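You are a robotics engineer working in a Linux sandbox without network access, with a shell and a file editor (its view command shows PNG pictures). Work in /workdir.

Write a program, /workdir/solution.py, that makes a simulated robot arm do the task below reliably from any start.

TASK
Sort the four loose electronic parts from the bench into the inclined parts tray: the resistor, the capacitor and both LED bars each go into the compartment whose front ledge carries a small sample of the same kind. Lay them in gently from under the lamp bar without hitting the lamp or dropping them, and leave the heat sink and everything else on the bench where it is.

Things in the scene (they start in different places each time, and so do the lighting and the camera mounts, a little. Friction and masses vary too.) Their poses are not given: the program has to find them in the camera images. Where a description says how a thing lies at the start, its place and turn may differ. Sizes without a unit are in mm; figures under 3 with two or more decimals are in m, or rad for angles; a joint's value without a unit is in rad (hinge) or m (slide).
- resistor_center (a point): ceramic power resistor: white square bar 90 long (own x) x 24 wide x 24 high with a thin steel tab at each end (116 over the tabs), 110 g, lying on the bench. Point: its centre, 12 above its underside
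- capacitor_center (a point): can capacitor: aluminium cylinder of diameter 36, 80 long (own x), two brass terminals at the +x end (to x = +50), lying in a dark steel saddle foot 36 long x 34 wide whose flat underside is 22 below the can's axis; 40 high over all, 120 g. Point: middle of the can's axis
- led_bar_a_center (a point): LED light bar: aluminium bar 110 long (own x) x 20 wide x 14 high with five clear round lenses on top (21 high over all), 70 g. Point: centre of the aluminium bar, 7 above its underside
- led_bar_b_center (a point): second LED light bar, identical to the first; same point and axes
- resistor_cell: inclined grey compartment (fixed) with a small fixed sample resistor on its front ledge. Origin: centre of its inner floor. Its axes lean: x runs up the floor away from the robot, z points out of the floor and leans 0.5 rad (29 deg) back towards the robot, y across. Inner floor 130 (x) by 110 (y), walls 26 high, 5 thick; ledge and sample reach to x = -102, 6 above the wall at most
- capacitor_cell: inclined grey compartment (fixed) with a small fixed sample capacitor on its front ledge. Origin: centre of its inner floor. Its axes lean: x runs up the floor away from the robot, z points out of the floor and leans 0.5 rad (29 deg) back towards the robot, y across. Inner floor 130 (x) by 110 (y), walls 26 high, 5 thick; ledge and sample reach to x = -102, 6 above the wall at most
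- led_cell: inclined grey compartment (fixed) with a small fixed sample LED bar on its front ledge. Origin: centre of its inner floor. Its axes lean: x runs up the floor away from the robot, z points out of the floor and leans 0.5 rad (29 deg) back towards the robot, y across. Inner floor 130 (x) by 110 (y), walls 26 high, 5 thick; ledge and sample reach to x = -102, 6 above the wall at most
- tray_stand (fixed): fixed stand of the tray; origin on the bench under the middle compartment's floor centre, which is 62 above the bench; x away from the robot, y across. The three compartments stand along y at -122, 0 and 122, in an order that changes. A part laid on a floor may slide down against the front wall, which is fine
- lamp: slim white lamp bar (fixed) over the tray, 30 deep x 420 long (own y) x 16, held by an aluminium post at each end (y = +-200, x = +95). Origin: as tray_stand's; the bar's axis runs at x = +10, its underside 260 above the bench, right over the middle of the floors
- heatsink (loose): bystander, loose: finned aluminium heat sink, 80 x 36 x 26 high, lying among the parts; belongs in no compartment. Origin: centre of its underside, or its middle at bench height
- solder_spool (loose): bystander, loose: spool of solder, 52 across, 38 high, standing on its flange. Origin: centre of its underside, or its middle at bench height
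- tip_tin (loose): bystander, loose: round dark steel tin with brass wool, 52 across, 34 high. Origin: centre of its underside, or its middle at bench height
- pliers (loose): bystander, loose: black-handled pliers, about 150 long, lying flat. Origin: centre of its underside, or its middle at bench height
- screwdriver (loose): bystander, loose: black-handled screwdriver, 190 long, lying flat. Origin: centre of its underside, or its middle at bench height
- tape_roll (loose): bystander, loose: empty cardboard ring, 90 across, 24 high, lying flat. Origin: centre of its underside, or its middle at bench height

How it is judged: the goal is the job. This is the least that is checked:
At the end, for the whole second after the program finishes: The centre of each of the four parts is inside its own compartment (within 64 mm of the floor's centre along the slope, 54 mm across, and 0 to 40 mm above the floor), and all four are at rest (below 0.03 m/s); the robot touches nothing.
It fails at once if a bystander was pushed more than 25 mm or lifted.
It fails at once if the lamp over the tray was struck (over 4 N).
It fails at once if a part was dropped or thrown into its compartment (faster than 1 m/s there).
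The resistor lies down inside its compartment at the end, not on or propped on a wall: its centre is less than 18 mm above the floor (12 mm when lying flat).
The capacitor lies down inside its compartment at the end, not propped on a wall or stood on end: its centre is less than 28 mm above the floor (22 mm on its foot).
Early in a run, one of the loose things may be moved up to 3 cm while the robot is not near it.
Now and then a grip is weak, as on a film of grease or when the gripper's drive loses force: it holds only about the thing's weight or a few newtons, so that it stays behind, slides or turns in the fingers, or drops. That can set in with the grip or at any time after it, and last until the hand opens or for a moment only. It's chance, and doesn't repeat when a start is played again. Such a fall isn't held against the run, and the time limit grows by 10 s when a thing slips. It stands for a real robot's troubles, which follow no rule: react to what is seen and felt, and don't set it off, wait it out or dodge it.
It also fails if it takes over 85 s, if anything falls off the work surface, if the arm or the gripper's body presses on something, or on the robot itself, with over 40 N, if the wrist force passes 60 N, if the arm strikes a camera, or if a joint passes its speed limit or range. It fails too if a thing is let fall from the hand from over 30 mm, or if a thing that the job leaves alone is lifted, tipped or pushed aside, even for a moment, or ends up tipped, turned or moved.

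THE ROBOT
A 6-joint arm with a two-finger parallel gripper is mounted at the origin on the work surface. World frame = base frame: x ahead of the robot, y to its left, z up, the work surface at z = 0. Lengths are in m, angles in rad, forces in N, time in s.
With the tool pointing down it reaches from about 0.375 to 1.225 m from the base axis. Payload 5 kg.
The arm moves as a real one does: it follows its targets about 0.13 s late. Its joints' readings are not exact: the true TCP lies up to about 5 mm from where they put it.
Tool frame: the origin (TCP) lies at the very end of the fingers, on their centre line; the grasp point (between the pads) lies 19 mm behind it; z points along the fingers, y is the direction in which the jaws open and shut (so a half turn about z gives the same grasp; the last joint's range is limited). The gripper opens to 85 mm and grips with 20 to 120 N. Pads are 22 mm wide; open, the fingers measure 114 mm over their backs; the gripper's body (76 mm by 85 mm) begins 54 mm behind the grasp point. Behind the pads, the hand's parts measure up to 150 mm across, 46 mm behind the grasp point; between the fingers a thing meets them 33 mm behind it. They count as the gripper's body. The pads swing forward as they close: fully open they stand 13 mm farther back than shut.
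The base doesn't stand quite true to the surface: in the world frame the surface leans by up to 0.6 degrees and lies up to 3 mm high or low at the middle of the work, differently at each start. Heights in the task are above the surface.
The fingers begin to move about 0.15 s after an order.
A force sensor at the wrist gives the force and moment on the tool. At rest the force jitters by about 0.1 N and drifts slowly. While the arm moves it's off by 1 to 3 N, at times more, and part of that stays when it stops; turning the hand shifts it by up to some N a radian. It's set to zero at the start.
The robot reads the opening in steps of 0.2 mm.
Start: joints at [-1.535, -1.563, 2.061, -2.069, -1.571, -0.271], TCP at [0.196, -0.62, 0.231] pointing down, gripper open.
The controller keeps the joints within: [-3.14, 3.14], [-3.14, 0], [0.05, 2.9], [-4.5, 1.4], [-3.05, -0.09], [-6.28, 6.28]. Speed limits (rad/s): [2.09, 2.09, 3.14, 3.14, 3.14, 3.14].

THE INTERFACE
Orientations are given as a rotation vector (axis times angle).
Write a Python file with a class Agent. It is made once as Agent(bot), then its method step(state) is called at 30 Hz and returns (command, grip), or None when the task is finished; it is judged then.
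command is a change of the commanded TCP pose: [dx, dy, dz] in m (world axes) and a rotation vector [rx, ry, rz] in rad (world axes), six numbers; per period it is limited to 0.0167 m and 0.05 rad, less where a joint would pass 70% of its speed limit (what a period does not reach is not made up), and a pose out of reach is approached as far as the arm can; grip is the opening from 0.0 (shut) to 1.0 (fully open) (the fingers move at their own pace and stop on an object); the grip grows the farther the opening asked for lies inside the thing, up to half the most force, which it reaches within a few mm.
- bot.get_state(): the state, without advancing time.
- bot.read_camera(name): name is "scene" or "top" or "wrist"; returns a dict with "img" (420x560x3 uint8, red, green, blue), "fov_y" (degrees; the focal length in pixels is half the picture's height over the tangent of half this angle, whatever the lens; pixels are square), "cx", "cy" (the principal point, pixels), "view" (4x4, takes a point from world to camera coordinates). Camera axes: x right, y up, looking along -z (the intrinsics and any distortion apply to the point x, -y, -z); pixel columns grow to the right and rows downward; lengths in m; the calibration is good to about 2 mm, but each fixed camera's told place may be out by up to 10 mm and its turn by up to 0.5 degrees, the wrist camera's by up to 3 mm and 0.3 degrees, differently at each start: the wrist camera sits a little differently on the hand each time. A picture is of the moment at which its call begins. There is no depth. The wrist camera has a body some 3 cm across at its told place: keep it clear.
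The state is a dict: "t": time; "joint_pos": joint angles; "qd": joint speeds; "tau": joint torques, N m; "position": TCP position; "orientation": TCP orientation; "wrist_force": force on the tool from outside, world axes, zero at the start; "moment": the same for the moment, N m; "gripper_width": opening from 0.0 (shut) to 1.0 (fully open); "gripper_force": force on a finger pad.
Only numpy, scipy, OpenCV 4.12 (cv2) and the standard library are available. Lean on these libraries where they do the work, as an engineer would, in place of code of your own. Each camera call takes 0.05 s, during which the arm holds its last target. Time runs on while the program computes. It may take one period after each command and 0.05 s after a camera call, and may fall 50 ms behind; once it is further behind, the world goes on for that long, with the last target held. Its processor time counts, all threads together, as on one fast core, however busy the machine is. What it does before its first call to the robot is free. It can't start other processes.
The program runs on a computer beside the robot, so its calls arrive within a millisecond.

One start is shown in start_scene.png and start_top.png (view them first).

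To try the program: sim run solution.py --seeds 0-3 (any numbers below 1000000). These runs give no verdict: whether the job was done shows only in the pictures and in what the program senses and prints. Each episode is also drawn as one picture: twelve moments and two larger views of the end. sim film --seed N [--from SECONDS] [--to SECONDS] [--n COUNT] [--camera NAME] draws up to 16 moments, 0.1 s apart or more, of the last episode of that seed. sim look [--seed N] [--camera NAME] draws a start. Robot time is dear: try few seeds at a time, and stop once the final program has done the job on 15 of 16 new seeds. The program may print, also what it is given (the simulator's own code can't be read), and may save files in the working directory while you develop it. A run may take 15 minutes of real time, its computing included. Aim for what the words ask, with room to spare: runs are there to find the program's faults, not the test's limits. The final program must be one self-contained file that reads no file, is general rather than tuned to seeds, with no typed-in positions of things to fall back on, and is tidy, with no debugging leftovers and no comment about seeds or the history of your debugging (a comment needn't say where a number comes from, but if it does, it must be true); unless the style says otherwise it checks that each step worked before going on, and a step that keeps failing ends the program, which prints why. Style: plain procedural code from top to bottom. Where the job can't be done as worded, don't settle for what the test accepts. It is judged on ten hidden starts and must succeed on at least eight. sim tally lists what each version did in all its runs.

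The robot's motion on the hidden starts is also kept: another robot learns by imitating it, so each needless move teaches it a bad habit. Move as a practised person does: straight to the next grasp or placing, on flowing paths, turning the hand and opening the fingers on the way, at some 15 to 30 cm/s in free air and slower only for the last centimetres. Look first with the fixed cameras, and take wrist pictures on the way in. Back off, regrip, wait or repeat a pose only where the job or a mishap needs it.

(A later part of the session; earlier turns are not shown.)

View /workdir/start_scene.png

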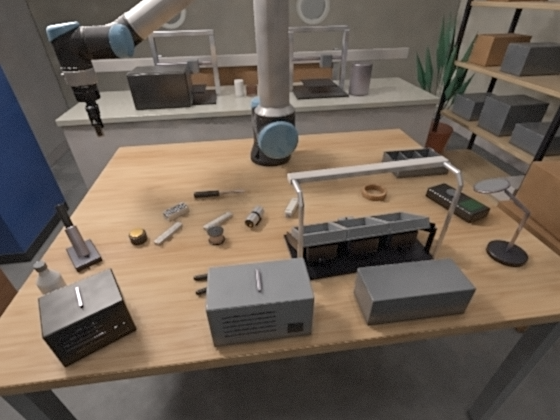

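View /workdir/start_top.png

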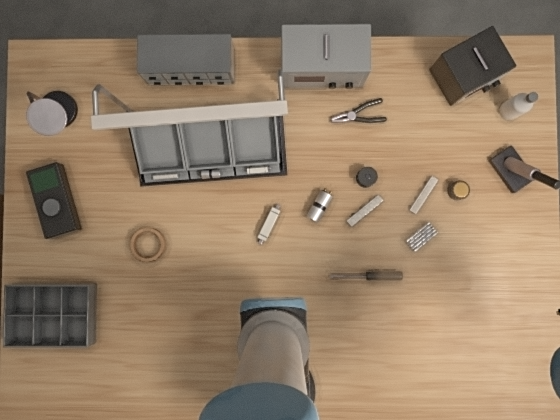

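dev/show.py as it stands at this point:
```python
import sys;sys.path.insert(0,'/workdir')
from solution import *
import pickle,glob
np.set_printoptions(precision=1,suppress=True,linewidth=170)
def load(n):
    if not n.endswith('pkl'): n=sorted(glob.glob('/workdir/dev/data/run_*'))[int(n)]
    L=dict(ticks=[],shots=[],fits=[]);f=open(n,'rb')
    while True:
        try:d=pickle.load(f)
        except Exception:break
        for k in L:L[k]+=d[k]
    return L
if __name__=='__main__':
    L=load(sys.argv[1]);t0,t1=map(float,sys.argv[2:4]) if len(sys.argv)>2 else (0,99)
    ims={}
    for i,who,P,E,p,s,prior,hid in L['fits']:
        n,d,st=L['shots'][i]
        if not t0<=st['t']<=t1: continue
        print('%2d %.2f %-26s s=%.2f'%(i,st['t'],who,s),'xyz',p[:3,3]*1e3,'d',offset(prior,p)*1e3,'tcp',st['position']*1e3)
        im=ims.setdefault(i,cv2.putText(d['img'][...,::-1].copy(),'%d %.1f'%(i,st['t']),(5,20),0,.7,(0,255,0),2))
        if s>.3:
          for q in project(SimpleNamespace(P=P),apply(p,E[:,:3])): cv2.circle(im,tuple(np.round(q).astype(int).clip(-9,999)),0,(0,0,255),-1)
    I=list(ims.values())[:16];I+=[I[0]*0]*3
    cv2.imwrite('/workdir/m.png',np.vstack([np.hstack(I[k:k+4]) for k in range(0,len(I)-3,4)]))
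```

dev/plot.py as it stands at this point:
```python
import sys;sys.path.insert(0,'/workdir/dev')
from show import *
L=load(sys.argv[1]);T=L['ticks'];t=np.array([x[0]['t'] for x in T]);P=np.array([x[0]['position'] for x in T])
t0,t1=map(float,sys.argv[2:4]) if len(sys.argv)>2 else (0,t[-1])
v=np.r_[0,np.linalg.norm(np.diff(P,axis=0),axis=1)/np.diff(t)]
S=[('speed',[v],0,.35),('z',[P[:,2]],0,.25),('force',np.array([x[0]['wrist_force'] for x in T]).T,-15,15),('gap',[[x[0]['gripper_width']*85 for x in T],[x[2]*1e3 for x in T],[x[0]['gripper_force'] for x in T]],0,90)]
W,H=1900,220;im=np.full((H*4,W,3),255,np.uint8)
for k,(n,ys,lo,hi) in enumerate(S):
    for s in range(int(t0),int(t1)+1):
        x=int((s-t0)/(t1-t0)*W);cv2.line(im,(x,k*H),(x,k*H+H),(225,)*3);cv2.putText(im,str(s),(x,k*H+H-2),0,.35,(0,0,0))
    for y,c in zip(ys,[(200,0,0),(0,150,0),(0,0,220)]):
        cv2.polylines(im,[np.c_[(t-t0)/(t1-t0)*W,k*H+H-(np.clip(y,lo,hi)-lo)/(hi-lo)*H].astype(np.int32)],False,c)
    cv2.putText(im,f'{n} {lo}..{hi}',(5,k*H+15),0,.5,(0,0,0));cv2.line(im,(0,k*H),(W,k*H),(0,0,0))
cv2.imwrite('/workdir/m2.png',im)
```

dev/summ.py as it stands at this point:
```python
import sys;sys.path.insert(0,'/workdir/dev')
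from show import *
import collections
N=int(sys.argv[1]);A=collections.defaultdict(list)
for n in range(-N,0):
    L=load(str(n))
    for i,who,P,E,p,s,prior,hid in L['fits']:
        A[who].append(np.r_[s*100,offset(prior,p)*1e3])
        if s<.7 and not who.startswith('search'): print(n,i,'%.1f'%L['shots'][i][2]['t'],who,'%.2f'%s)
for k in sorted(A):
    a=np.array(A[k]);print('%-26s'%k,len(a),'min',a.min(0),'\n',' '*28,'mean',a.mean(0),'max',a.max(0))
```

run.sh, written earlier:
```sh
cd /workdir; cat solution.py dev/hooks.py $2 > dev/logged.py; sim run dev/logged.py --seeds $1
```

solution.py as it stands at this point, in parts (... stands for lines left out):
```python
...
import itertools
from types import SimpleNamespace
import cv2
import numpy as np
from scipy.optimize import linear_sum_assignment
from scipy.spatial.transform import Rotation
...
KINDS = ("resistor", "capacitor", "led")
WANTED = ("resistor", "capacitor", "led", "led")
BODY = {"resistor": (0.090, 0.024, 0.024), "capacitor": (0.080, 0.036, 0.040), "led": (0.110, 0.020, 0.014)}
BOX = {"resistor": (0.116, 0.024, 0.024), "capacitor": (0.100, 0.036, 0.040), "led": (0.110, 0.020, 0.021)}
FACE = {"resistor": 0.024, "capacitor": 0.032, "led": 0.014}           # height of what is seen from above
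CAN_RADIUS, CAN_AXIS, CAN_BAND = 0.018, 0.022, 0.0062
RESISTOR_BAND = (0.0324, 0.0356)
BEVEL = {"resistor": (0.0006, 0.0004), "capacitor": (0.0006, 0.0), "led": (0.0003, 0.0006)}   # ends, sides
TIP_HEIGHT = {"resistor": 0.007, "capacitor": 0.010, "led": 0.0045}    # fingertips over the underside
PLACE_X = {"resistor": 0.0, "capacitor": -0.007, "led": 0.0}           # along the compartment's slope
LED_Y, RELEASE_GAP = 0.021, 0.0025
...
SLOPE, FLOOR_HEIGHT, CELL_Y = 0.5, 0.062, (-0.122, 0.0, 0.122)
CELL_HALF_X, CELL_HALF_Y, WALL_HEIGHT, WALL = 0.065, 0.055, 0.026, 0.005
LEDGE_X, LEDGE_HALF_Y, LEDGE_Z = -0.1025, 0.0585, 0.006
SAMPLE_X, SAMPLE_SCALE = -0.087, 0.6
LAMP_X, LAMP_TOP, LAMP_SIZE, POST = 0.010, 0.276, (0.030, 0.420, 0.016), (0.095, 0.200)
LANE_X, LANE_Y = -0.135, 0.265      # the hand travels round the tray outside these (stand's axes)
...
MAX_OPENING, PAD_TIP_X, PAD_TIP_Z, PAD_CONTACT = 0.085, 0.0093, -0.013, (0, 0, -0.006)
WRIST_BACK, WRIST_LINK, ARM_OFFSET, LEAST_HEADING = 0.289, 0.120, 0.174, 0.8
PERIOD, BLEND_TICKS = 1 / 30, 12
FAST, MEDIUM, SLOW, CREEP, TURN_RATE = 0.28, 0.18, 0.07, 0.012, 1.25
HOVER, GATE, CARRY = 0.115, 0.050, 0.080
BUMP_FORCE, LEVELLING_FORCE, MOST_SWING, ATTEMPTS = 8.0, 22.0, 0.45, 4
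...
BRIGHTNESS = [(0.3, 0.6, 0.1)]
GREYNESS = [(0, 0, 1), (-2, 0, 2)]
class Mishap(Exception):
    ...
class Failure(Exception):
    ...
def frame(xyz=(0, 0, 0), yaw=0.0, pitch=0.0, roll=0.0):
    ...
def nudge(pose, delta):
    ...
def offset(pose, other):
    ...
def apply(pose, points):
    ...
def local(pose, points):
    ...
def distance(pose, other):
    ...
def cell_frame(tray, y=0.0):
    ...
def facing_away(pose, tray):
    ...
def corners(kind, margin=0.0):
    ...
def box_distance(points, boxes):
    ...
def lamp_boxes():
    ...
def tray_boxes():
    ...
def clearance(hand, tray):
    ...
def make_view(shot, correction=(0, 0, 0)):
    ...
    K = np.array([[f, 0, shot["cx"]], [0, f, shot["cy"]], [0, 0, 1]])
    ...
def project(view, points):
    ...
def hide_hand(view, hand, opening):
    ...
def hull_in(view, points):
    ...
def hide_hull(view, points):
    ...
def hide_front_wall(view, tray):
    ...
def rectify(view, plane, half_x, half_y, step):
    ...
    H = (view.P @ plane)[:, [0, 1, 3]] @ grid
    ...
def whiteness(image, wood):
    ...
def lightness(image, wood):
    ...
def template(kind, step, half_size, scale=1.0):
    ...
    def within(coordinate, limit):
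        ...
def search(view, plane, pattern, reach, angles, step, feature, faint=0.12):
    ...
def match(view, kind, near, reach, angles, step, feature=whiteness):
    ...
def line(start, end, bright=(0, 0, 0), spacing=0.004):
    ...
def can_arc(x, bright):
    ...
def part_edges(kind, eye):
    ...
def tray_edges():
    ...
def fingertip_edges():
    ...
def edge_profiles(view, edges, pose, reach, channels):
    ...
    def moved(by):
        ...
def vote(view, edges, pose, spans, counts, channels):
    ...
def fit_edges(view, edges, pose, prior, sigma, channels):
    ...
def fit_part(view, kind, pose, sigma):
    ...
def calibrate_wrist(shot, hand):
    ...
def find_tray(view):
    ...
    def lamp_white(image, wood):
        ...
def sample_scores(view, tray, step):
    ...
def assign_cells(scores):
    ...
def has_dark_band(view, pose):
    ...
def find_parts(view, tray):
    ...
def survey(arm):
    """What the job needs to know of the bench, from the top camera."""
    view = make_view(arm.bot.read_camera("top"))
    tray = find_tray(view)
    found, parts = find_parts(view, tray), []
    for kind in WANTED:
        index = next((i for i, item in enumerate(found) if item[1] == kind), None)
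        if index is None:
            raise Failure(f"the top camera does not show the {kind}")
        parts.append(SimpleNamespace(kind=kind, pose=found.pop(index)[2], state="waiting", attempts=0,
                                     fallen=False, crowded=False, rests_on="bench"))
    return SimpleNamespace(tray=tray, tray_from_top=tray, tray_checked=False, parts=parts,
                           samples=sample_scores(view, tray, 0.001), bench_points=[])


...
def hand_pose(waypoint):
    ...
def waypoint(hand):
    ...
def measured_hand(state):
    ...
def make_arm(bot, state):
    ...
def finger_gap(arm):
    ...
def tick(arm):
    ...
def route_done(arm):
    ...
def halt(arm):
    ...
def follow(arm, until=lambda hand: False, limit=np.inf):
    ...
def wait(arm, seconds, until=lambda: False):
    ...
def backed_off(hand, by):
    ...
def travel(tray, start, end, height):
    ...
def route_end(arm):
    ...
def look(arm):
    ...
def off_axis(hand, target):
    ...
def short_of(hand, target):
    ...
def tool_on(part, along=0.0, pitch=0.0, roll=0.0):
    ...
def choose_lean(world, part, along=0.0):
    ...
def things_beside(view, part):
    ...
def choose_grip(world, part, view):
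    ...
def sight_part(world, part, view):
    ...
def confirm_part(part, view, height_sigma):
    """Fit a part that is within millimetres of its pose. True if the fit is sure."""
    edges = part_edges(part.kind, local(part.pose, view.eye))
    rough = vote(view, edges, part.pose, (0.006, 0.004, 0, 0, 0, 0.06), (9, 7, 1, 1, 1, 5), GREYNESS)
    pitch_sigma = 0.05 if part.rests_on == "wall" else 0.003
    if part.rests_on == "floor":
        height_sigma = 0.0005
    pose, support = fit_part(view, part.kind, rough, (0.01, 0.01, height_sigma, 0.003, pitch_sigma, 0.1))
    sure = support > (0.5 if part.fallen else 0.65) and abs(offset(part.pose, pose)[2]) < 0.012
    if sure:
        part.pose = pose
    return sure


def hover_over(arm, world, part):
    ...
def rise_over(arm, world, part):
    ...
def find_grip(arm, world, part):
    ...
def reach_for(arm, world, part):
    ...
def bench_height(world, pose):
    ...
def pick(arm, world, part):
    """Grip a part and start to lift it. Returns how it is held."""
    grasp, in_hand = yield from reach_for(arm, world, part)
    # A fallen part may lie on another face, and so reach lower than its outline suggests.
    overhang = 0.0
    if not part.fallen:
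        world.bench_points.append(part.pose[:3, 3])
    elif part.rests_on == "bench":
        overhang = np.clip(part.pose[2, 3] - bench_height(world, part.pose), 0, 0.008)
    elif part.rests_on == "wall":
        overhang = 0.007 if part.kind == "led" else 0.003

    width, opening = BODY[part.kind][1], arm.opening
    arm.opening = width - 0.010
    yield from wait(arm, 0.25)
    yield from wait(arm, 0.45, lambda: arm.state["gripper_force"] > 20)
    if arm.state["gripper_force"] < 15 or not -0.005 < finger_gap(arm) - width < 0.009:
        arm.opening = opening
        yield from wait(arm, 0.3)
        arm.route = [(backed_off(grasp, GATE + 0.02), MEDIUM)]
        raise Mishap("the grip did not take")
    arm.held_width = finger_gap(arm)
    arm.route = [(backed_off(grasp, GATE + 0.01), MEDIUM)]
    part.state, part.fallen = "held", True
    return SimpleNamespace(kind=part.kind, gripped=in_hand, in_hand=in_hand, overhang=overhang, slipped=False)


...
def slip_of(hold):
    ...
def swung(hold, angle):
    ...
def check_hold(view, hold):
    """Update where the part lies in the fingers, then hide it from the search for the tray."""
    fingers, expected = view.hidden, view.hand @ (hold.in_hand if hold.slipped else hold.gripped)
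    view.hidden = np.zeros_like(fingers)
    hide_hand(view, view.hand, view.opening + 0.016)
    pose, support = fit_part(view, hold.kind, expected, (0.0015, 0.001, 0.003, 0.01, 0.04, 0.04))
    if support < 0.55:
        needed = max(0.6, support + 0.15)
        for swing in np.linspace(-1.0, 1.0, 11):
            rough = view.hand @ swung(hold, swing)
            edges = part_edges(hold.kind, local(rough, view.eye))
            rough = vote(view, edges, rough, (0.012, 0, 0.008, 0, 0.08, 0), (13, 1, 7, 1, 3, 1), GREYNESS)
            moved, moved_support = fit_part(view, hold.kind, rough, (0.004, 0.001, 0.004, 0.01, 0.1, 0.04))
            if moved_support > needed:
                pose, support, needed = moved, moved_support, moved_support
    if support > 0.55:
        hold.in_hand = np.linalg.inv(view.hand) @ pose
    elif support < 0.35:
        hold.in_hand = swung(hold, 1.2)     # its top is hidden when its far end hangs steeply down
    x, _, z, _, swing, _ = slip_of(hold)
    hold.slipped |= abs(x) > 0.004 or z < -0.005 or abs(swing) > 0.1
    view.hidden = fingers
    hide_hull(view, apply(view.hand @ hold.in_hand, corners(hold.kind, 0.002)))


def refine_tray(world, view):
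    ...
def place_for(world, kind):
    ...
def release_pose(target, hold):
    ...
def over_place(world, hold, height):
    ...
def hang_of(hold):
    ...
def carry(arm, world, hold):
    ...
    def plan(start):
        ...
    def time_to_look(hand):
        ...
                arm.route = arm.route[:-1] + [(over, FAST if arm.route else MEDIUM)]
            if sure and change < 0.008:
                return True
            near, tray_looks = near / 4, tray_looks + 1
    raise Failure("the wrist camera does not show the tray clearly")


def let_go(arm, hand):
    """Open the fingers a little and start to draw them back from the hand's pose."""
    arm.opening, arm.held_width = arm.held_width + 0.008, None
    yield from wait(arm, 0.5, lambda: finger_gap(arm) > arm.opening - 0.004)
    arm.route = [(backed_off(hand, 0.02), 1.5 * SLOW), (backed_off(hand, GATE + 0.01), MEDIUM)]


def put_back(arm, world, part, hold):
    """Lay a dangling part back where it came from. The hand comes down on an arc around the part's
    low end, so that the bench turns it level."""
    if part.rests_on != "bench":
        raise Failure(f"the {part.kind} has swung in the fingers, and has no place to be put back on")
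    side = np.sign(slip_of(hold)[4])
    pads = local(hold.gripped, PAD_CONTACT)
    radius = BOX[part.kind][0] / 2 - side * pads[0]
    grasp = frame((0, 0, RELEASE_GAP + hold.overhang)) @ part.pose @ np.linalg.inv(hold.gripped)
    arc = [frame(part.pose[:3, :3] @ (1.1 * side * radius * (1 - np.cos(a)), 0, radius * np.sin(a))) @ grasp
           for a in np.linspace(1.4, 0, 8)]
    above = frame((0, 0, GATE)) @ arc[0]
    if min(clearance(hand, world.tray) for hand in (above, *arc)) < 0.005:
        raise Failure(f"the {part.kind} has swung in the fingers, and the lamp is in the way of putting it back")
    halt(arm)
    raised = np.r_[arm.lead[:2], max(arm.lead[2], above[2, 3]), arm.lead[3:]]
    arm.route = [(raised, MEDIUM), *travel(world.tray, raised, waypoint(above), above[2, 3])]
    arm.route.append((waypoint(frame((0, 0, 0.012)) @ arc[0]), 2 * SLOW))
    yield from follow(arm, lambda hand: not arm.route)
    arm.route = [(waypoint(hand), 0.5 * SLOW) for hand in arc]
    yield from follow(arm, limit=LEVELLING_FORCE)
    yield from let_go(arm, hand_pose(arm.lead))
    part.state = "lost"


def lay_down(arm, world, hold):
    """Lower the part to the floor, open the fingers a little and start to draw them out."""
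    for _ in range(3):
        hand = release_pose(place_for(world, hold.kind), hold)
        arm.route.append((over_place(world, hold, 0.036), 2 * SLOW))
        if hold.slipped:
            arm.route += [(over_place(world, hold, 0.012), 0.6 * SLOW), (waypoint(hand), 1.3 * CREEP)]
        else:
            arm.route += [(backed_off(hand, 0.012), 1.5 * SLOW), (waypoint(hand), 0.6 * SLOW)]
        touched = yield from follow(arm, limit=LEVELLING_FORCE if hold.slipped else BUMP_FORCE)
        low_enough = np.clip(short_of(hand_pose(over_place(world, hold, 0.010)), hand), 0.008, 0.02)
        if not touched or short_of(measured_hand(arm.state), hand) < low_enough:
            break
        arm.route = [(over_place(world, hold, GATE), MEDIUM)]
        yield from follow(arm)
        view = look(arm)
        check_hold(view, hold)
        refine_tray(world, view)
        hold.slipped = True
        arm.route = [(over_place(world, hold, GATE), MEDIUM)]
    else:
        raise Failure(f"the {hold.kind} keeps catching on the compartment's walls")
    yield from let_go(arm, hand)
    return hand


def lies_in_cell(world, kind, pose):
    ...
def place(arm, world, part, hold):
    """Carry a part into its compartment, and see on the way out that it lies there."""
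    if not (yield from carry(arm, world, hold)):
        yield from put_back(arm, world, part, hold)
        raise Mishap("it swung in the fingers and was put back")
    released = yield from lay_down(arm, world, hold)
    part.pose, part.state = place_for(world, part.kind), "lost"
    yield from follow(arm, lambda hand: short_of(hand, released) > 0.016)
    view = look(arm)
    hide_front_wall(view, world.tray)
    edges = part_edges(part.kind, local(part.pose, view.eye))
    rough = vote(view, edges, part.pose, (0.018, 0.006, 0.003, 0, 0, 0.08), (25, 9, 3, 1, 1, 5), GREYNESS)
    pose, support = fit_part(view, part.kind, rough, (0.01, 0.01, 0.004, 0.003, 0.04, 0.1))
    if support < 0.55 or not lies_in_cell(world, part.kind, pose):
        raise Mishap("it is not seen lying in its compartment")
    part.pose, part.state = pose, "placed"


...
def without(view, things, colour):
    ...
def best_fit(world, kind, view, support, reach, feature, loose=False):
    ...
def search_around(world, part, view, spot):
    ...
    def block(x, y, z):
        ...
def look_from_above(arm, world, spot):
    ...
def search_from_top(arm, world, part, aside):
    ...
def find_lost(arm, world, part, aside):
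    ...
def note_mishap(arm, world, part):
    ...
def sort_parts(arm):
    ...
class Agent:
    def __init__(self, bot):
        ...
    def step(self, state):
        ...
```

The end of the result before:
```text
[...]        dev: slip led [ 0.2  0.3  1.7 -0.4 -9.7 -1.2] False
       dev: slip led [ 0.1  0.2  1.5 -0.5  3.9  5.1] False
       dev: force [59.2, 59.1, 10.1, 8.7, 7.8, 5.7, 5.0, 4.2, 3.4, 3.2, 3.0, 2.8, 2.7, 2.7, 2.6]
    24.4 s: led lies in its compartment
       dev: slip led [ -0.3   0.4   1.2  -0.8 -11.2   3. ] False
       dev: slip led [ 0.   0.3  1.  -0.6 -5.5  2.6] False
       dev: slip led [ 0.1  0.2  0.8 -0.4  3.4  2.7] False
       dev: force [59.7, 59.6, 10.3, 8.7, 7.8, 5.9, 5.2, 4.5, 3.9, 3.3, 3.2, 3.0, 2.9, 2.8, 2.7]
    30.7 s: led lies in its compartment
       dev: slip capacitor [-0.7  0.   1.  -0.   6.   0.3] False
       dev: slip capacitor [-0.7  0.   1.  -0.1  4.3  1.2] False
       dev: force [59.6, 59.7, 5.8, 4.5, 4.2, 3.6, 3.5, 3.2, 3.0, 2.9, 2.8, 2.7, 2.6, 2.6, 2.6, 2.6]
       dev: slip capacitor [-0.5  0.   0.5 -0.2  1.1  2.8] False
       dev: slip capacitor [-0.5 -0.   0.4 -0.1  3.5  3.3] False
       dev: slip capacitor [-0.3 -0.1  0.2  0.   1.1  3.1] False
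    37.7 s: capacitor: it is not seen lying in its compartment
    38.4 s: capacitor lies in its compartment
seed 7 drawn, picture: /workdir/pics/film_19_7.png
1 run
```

```bash
cd /workdir; python3 dev/show.py -1 36 40; cp m.png ma.png; python3 dev/show.py -1 5.5 13; python3 dev/plot.py -1; python3 -c "
import cv2,numpy as np
cv2.imwrite('m.png',np.vstack([cv2.imread(f) for f in('ma.png','m.png')]))"
```

View /workdir/m.png

View /workdir/m2.png

```text
36 36.14 check_hold:capacitor       s=0.90 xyz [567.  114.3  95.4] d [-0.3 -0.   0.1  0.   1.1  3.1] tcp [545.3 113.4  98.9]
36 36.14 refine_tray                s=0.87 xyz [641.2 156.   66. ] d [ 1.3  0.6  0.2  2.   0.3 -2.5] tcp [545.3 113.4  98.9]
37 37.73 place:capacitor            s=0.36 xyz [620.6 158.7  51.8] d [ 0.4 -0.9  0.3 -0.   6.  70.6] tcp [603.9 151.5  77.8]
38 38.41 refine_tray                s=0.91 xyz [642.3 155.7  66.8] d [ 1.3 -0.4  0.2 -0.5 -2.2 -0.1] tcp [568.8 147.  166. ]
38 38.41 best_fit:capacitor         s=0.53 xyz [527.8 278.5   0.5] d [ -0.3  -0.6  -0.3   0.    0.  -32.5] tcp [568.8 147.  166. ]
38 38.41 best_fit:capacitor         s=0.89 xyz [620.4 152.2  54.4] d [ 0.6  0.5 -0.1 -0.   0.1 18.3] tcp [568.8 147.  166. ]
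38 38.41 best_fit:capacitor         s=0.92 xyz [617.4 151.8  55.6] d [  2.7   0.8   0.2   0.1 -93.2 -19.1] tcp [568.8 147.  166. ]
38 38.41 best_fit:capacitor         s=0.53 xyz [601.3 150.1  59.1] d [  6.1   0.6  -2.8   0.6 -89.2 -20.3] tcp [568.8 147.  166. ]
 6 5.56 check_hold:resistor        s=0.91 xyz [ 493.9 -259.4   60.9] d [ 0.7  0.6 -3.1 -1.2 12.9  1.6] tcp [ 476.9 -247.3   70.6]
 7 6.21 check_hold:resistor        s=0.50 xyz [501.9 -86.8  70.9] d [ -1.    0.8  -0.7  -1.9 -23.7  27.7] tcp [483.7 -79.9  77.4]
 7 6.21 check_hold:resistor        s=0.50 xyz [497.5 -87.8 107.1] d [  0.8  -0.6   2.4   1.8 -71.5  -6.9] tcp [483.7 -79.9  77.4]
 7 6.21 check_hold:resistor        s=0.51 xyz [494.3 -85.5  92.7] d [ 0.9 -0.3  1.8  0.9 27.1  7.7] tcp [483.7 -79.9  77.4]
 7 6.21 check_hold:resistor        s=0.58 xyz [502.9 -89.5  95.7] d [  0.7  -0.3   1.4   0.8 -45.3   6.8] tcp [483.7 -79.9  77.4]
 7 6.21 check_hold:resistor        s=0.48 xyz [501.  -88.8  90.5] d [  0.7  -0.6   2.7   1.4   6.5 -12.9] tcp [483.7 -79.9  77.4]
 7 6.21 check_hold:resistor        s=0.41 xyz [509.2 -92.2  90.4] d [-2.5 -0.5  4.4  0.8 21.4 10.4] tcp [483.7 -79.9  77.4]
 7 6.21 check_hold:resistor        s=0.62 xyz [502.8 -89.3  82.8] d [-2.7 -0.7  2.9  1.   8.3 -1. ] tcp [483.7 -79.9  77.4]
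 7 6.21 check_hold:resistor        s=0.57 xyz [500.2 -87.5  77.9] d [-2.9 -0.3  2.1  0.1 19.6  9.7] tcp [483.7 -79.9  77.4]
 7 6.21 check_hold:resistor        s=0.24 xyz [499.5 -85.4  68.1] d [-0.9  1.  -1.  -2.9 43.4 33.9] tcp [483.7 -79.9  77.4]
 7 6.21 check_hold:resistor        s=0.18 xyz [507.  -88.7  62.5] d [ 0.4  0.8 -0.  -1.8 18.3 15.8] tcp [483.7 -79.9  77.4]
 7 6.21 check_hold:resistor        s=0.40 xyz [498.6 -83.2  62.8] d [-0.7  2.5  0.1 -6.6 18.1 77.1] tcp [483.7 -79.9  77.4]
 7 6.21 check_hold:resistor        s=0.71 xyz [471.3 -73.9  63.7] d [  0.1  -0.1  -1.4  -5.8 -20.    0.1] tcp [483.7 -79.9  77.4]
 8 11.34 refine_tray                s=0.00 xyz [637.7 156.5  62. ] d [-0.  0.  0. -0. -0.  0.] tcp [ 499.8 -376.8  147.9]
 8 11.34 best_fit:resistor          s=0.99 xyz [ 486.6 -368.3   -0.5] d [  0.4  -1.    0.   -0.    0.2 -13.4] tcp [ 499.8 -376.8  147.9]
 9 11.82 confirm_part:resistor      s=1.00 xyz [ 486.3 -368.2   -0.9] d [-0.3 -0.1 -0.4 -0.   0.2  2.8] tcp [ 492.8 -373.   119.1]
10 12.18 confirm_part:resistor      s=0.98 xyz [ 485.9 -367.8   -0.9] d [-0.5  0.   0.1  0.   0.3 -1.2] tcp [ 488.4 -370.    67.2]
```

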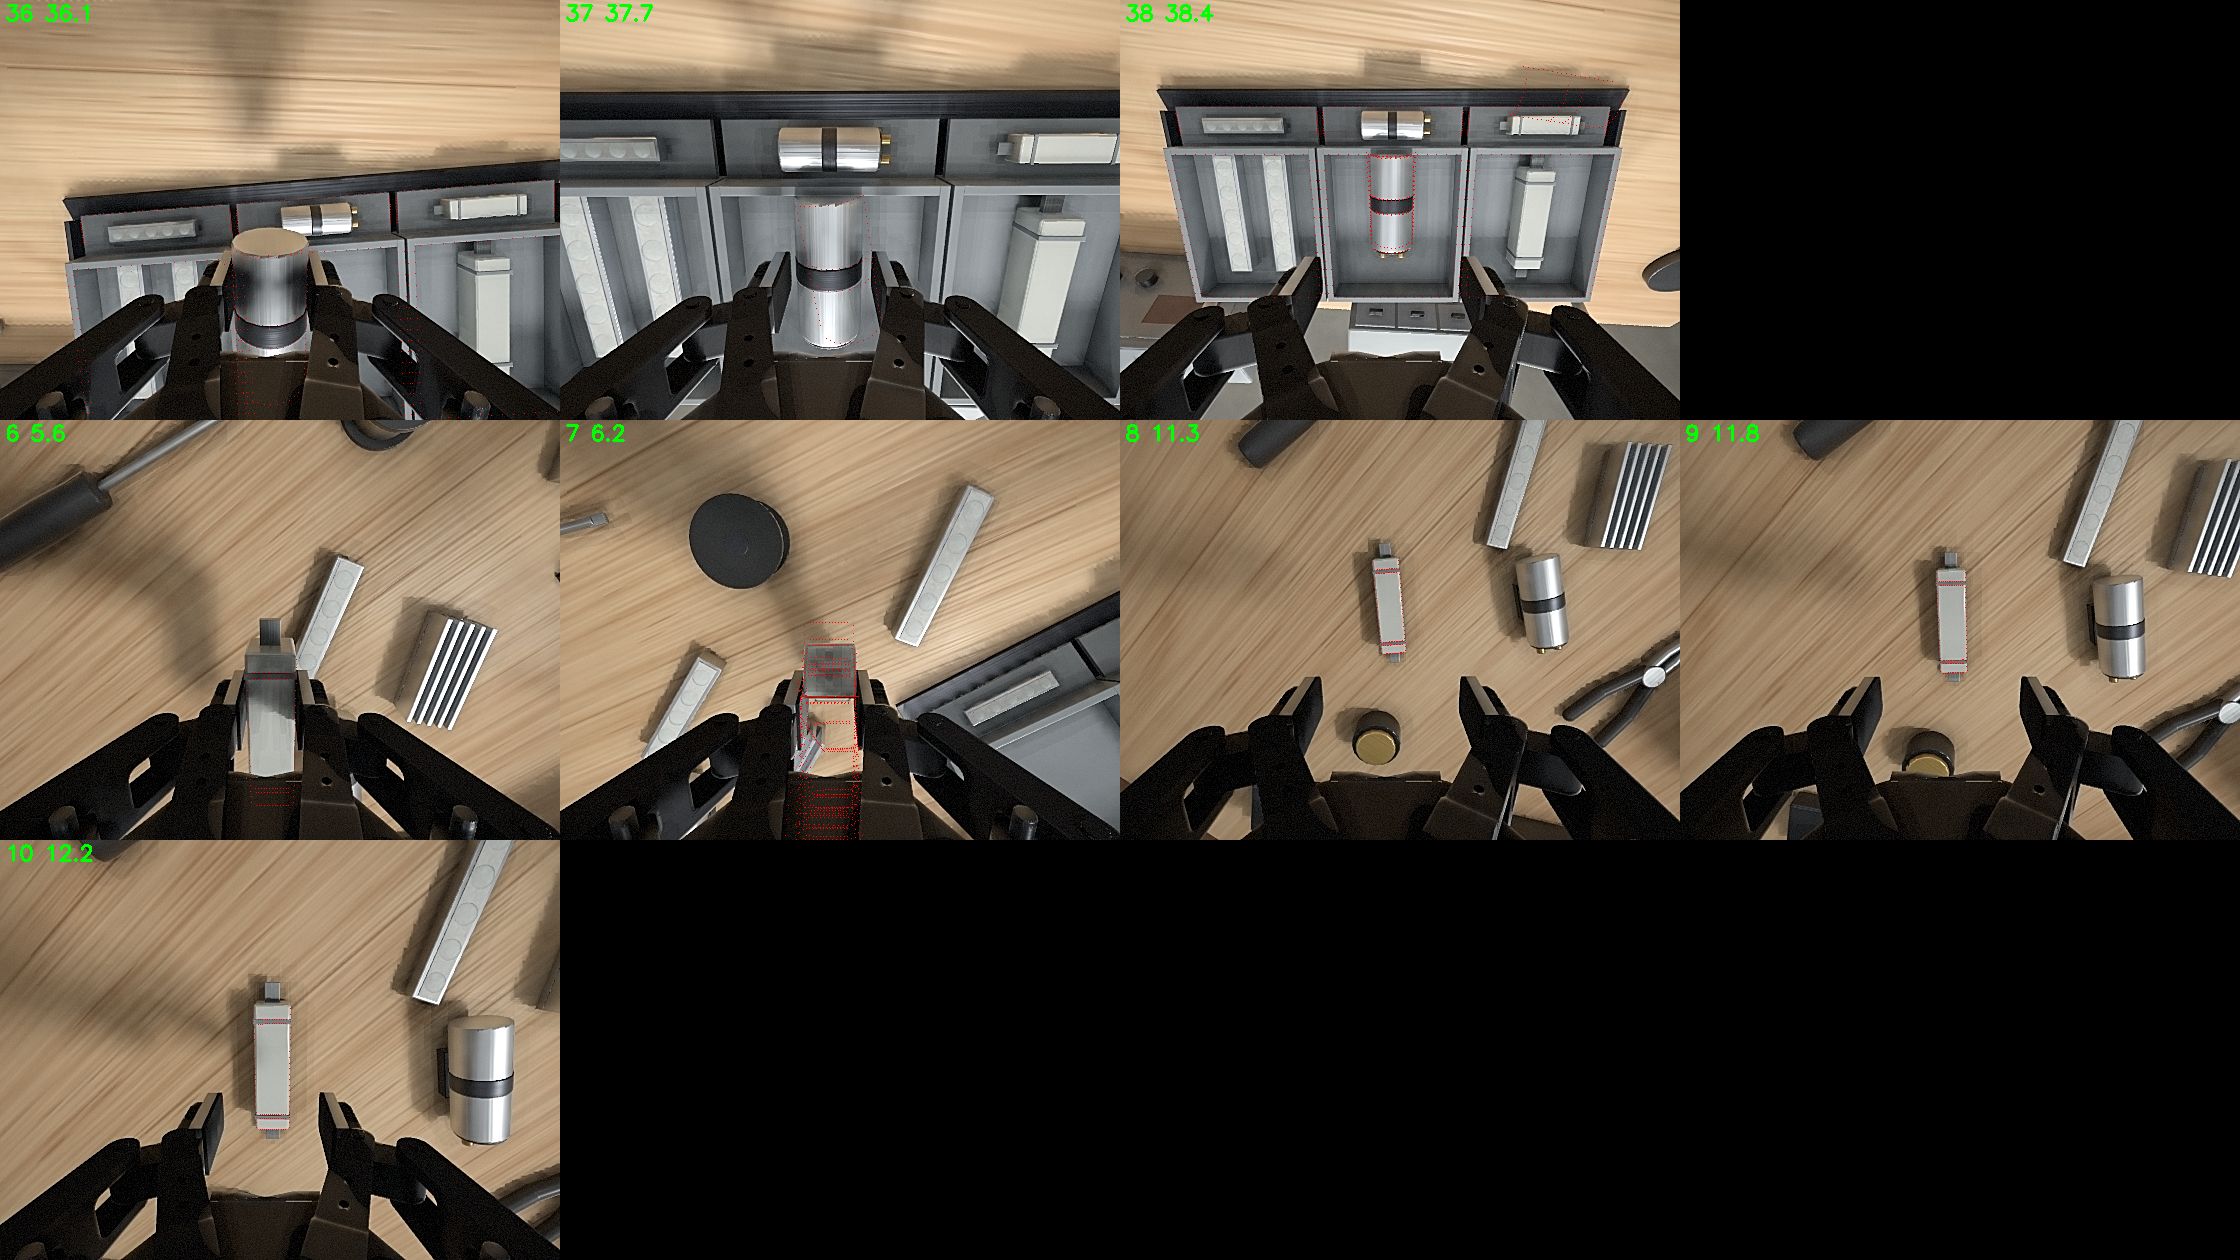

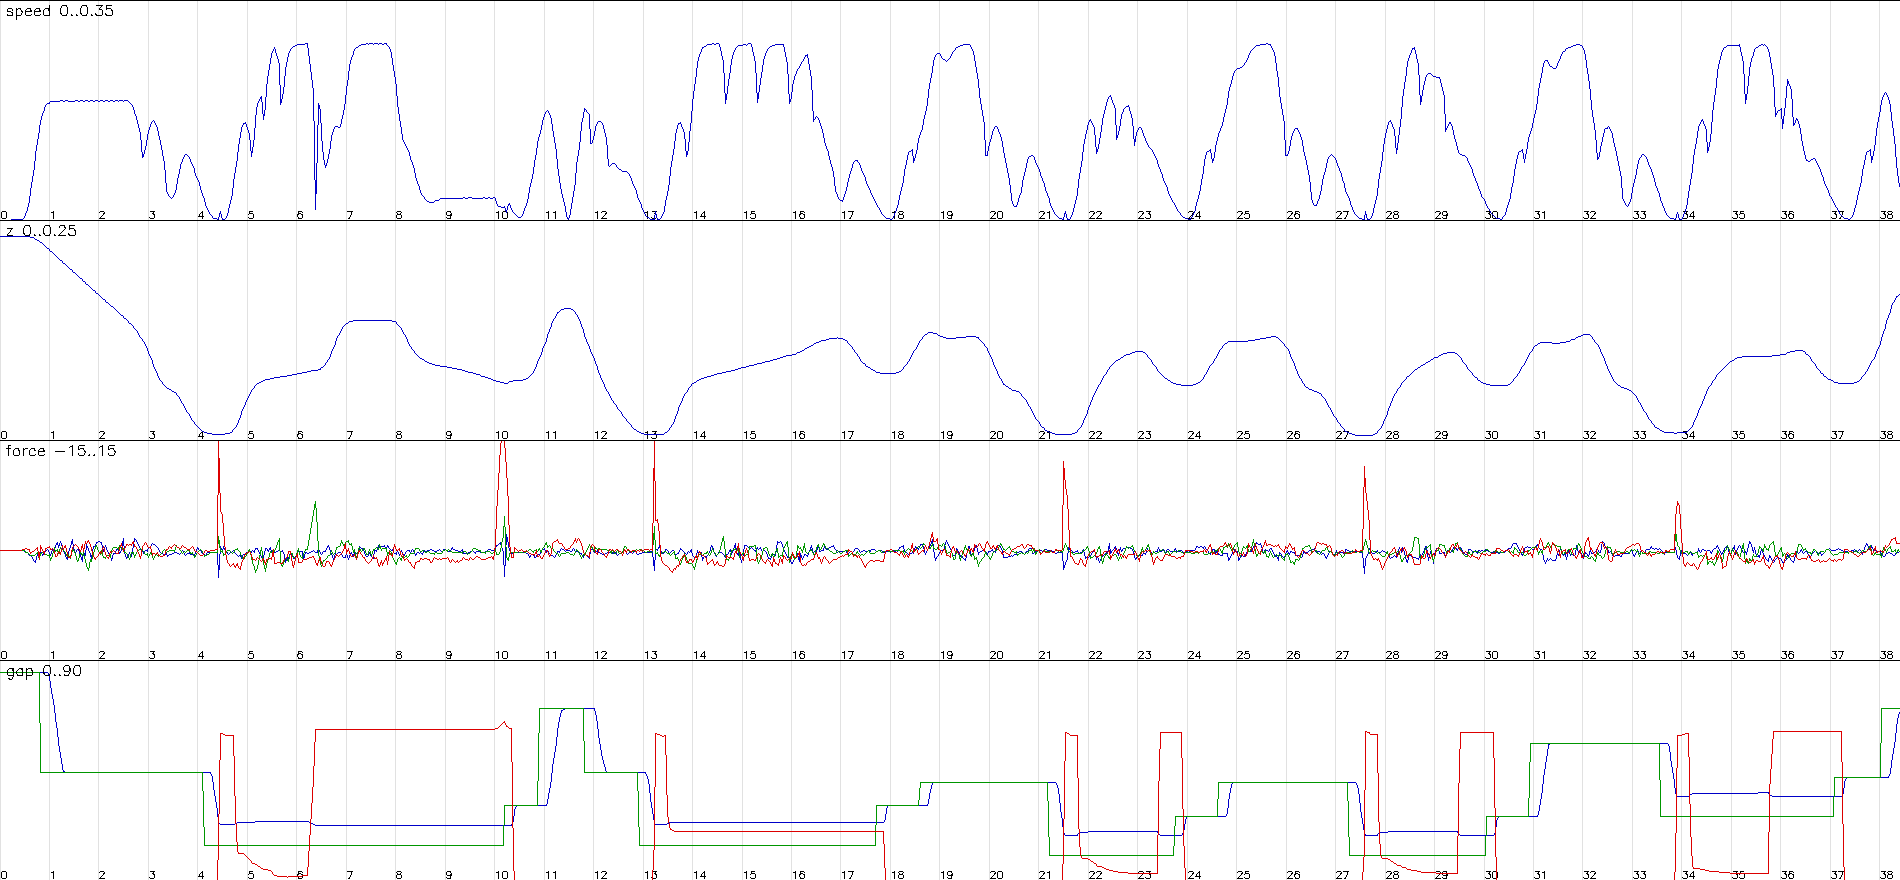

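```bash
cd /workdir; python3 - <<'E'
s=open('solution.py').read()
def rep(a,b):
    global s
    assert s.count(a)==1,a
    s=s.replace(a,b)
rep('''    if support < 0.55:
        needed = max(0.6, support + 0.15)''','''    enough = max(0.4, 0.62 * hold.clearest)
    if support < enough + 0.03:
        needed = max(0.65, support + 0.15)''')
rep('''    if support > 0.55:
        hold.in_hand = np.linalg.inv(view.hand) @ pose
    elif support < 0.35:
''','''    hold.clearest = max(hold.clearest, support)
    if support > enough:
        hold.in_hand = np.linalg.inv(view.hand) @ pose
    else:
''')
rep('''    part.state, part.fallen = "held", True
    return SimpleNamespace(kind=part.kind, gripped=in_hand, in_hand=in_hand, overhang=overhang, slipped=False)''','''    hold = SimpleNamespace(kind=part.kind, gripped=in_hand, in_hand=in_hand, overhang=overhang, slipped=False,
                           clearest=0.0 if part.handled else 0.85)
    part.state, part.handled = "held", True
    return hold''')
s=s.replace('part.fallen','part.handled').replace('fallen=False','handled=False')
rep('''def let_go(''','''def ease_grip(arm):
    """Grip lightly, so that the surface can turn the part level with little force."""
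    arm.opening = arm.held_width + 0.0007


def let_go(''')
rep('''    arm.route = [(waypoint(hand), 0.5 * SLOW) for hand in arc]
''','''    arm.route = [(waypoint(hand), 0.5 * SLOW) for hand in arc]
    ease_grip(arm)
''')
rep('''            arm.route += [(over_place(world, hold, 0.012), 0.6 * SLOW), (waypoint(hand), 1.3 * CREEP)]
        else:
            arm.route += [(backed_off(hand, 0.012), 1.5 * SLOW), (waypoint(hand), 0.6 * SLOW)]
        touched = yield from follow(arm, limit=LEVELLING_FORCE if hold.slipped else BUMP_FORCE)
''','''            arm.route.append((over_place(world, hold, 0.012), 0.6 * SLOW))
            touched = yield from follow(arm, limit=BUMP_FORCE)
            if not touched:
                ease_grip(arm)
                arm.route = [(waypoint(hand), 1.3 * CREEP)]
                yield from follow(arm, limit=LEVELLING_FORCE)
        else:
            arm.route += [(backed_off(hand, 0.012), 1.5 * SLOW), (waypoint(hand), 0.6 * SLOW)]
            touched = yield from follow(arm, limit=BUMP_FORCE)
''')
rep('''        low_enough = np.clip(short_of(hand_pose(over_place(world, hold, 0.010)), hand), 0.008, 0.02)
        if not touched or short_of(measured_hand(arm.state), hand) < low_enough:''','''        if not touched or short_of(measured_hand(arm.state), hand) < 0.008:''')
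rep('(0.018, 0.006, 0.003, 0, 0, 0.08), (25, 9, 3, 1, 1, 5)','(0.02, 0.002, 0, 0, 0, 0.015), (41, 3, 1, 1, 1, 3)')
open('solution.py','w').write(s)
E
bash dev/run.sh 8-15; python3 dev/summ.py 8
```

```text
seed 8: ran (28.82 s, 0.33 s of it while the program computed)
  peaks (forces smoothed over 0.04 s; joint_speed as a share of its limit): {'wrist_N': 10.58, 'joint_speed': 0.54}
  printed:
    /workdir/dev/data/run_1799222573183.pkl
    7.9 s: led lies in its compartment
    13.9 s: resistor lies in its compartment
    20.6 s: capacitor lies in its compartment
    27.1 s: led lies in its compartment
seed 9: ran (32.97 s, 0.47 s of it while the program computed)
  peaks (forces smoothed over 0.04 s; joint_speed as a share of its limit): {'wrist_N': 10.88, 'joint_speed': 0.52}
  printed:
    /workdir/dev/data/run_1799222573255.pkl
    8.3 s: resistor lies in its compartment
    14.5 s: capacitor lies in its compartment
    22.7 s: led lies in its compartment
    31.3 s: led lies in its compartment
seed 10: ran (31.32 s, 0.32 s of it while the program computed)
  peaks (forces smoothed over 0.04 s; joint_speed as a share of its limit): {'wrist_N': 9.97, 'joint_speed': 0.46}
  printed:
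    /workdir/dev/data/run_1799222573147.pkl
    8.6 s: led lies in its compartment
    14.7 s: capacitor lies in its compartment
    21.9 s: led lies in its compartment
    29.6 s: resistor lies in its compartment
seed 11: ran (34.83 s, 0.29 s of it while the program computed)
  peaks (forces smoothed over 0.04 s; joint_speed as a share of its limit): {'wrist_N': 13.93, 'joint_speed': 0.46}
  printed:
    /workdir/dev/data/run_1799222573147.pkl
    11.2 s: resistor lies in its compartment
    18.0 s: led lies in its compartment
    25.6 s: capacitor lies in its compartment
    33.1 s: led lies in its compartment
seed 12: ran (32.02 s, 0.53 s of it while the program computed)
  peaks (forces smoothed over 0.04 s; joint_speed as a share of its limit): {'wrist_N': 51.53, 'joint_speed': 0.48}
  printed:
    /workdir/dev/data/run_1799222610154.pkl
    9.3 s: led lies in its compartment
    14.8 s: led lies in its compartment
    22.3 s: capacitor lies in its compartment
    30.3 s: resistor lies in its compartment
seed 13: ran (31.64 s, 0.46 s of it while the program computed)
  peaks (forces smoothed over 0.04 s; joint_speed as a share of its limit): {'wrist_N': 11.15, 'joint_speed': 0.47}
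  printed:
    /workdir/dev/data/run_1799222618932.pkl
    9.5 s: capacitor lies in its compartment
    15.1 s: led lies in its compartment
    22.9 s: led lies in its compartment
    30.0 s: resistor lies in its compartment
seed 14: ran (20.75 s, 0.38 s of it while the program computed)
  peaks (forces smoothed over 0.04 s; joint_speed as a share of its limit): {'wrist_N': 33.88, 'joint_speed': 0.53}
  printed:
    /workdir/dev/data/run_1799222624100.pkl
    10.8 s: resistor lies in its compartment
    stopped: the led keeps catching on the compartment's walls
seed 15: ran (33.82 s, 0.42 s of it while the program computed)
  peaks (forces smoothed over 0.04 s; joint_speed as a share of its limit): {'wrist_N': 52.4, 'joint_speed': 0.52}
  printed:
    /workdir/dev/data/run_1799222627022.pkl
    9.6 s: capacitor lies in its compartment
    15.8 s: led lies in its compartment
    23.5 s: resistor lies in its compartment
    32.1 s: led lies in its compartment
seed 8 drawn, picture: /workdir/pics/film_27_8.png
seed 9 drawn, picture: /workdir/pics/film_27_9.png
seed 10 drawn, picture: /workdir/pics/film_27_10.png
seed 11 drawn, picture: /workdir/pics/film_27_11.png
seed 12 drawn, picture: /workdir/pics/film_27_12.png
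seed 13 drawn, picture: /workdir/pics/film_27_13.png
seed 14 drawn, picture: /workdir/pics/film_27_14.png
seed 15 drawn, picture: /workdir/pics/film_27_15.png
8 run
-8 7 6.2 check_hold:resistor 0.50
-8 7 6.2 check_hold:resistor 0.50
-8 7 6.2 check_hold:resistor 0.51
-8 7 6.2 check_hold:resistor 0.58
-8 7 6.2 check_hold:resistor 0.48
-8 7 6.2 check_hold:resistor 0.41
-8 7 6.2 check_hold:resistor 0.62
-8 7 6.2 check_hold:resistor 0.57
-8 7 6.2 check_hold:resistor 0.24
-8 7 6.2 check_hold:resistor 0.18
-8 7 6.2 check_hold:resistor 0.40
-8 8 11.3 refine_tray 0.00
-8 37 37.7 place:capacitor 0.36
-8 38 38.4 best_fit:capacitor 0.53
-8 38 38.4 best_fit:capacitor 0.53
-5 27 28.8 check_hold:led 0.69
-2 6 6.3 refine_tray 0.54
-2 10 10.8 place:resistor 0.65
-2 15 16.8 check_hold:led 0.67
-2 16 18.1 check_hold:led 0.62
-1 2 2.8 confirm_part:capacitor 0.64
-1 7 7.2 refine_tray 0.53
-1 15 14.0 refine_tray 0.39
-1 16 14.3 check_hold:led 0.64
-1 20 20.2 check_hold:resistor 0.70
-1 22 21.7 refine_tray 0.58
-1 30 29.8 check_hold:led 0.67
-1 31 30.3 check_hold:led 0.67
-1 31 30.3 refine_tray 0.48
-1 32 30.6 check_hold:led 0.69
best_fit:capacitor         4 min [ 52.9  -0.3  -0.6  -2.8  -0.  -93.2 -32.5] 
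                              mean [ 71.5   2.3   0.3  -0.7   0.2 -45.6 -13.4] max [91.5  6.1  0.8  0.2  0.6  0.1 18.3]
best_fit:resistor          1 min [ 99.1   0.4  -1.    0.   -0.    0.2 -13.4] 
                              mean [ 99.1   0.4  -1.    0.   -0.    0.2 -13.4] max [ 99.1   0.4  -1.    0.   -0.    0.2 -13.4]
calibrate_wrist            8 min [100.   -1.4  -1.7  -1.8  -0.   -0.   -0. ] 
                              mean [100.    0.    0.6  -0.7   0.   -0.   -0. ] max [100.    1.3   2.5   1.2   0.    0.    0. ]
check_hold:capacitor       26 min [ 78.3  -0.9  -0.1  -1.1  -0.3  -5.8 -10.9] 
                              mean [87.2 -0.3 -0.   0.6  0.   2.9 -0.4] max [96.8  0.4  0.1  1.5  0.3  8.8  4.6]
check_hold:led             48 min [ 62.1  -1.9  -0.2  -4.8  -0.8 -31.6  -7. ] 
                              mean [83.8  0.2  0.  -0.5 -0.1 -2.8 -0.2] max [100.    1.9   0.4   1.9   0.4  17.    6.5]
check_hold:resistor        43 min [ 17.7  -2.9  -0.7  -3.1  -6.6 -71.5 -12.9] 
                              mean [72.6 -0.1  0.1 -0.  -0.3 -3.4  5.8] max [91.4  0.9  2.5  4.4  1.8 43.4 77.1]
confirm_part:capacitor     13 min [ 64.3  -1.5  -1.1  -6.5  -0.   -0.  -17.7] 
                              mean [84.2  0.5 -0.1 -1.6  0.   0.1  7.2] max [94.   2.6  1.   2.4  0.   0.2 39.8]
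confirm_part:led           27 min [ 71.6  -1.8  -0.7  -3.8  -0.1   0.  -12.2] 
                              mean [96.6 -0.2  0.1  0.1 -0.   0.3  1.4] max [100.    0.8   0.7   6.    0.1   0.7  23.8]
confirm_part:resistor      16 min [ 84.4  -2.5  -0.5  -2.5  -0.1   0.  -14.5] 
                              mean [95.9 -0.2  0.1 -0.   0.   0.3  1.1] max [100.    1.1   0.7   5.    0.1   0.5  10.3]
place:capacitor            6 min [ 35.9   0.4  -0.9  -1.   -0.    5.7 -17. ] 
                              mean [82.6  0.9 -0.5 -0.  -0.  11.6  7.1] max [94.4  1.5 -0.2  1.2  0.  18.7 70.6]
place:led                  12 min [ 71.7  -5.5  -1.   -0.7  -0.1 -23.7 -21.4] 
                              mean [86.7 -2.5 -0.3  3.  -0.  -6.7 -7.3] max [100.    0.    0.4   6.6   0.   11.3   0.9]
place:resistor             7 min [ 65.1  -1.5  -0.3  -1.8  -0.4   3.1 -12.2] 
                              mean [83.7 -0.6 -0.   1.2 -0.1 22.2 -0.6] max [96.3  1.3  0.5  3.1  0.  79.2 11.4]
refine_tray                44 min [  0.  -11.9 -14.4  -3.4 -15.4  -7.8  -5.3] 
                              mean [83.4 -0.6 -1.2  0.2 -0.5 -0.9  0.3] max [100.    6.    2.8   5.2   5.5   2.1   6. ]
```

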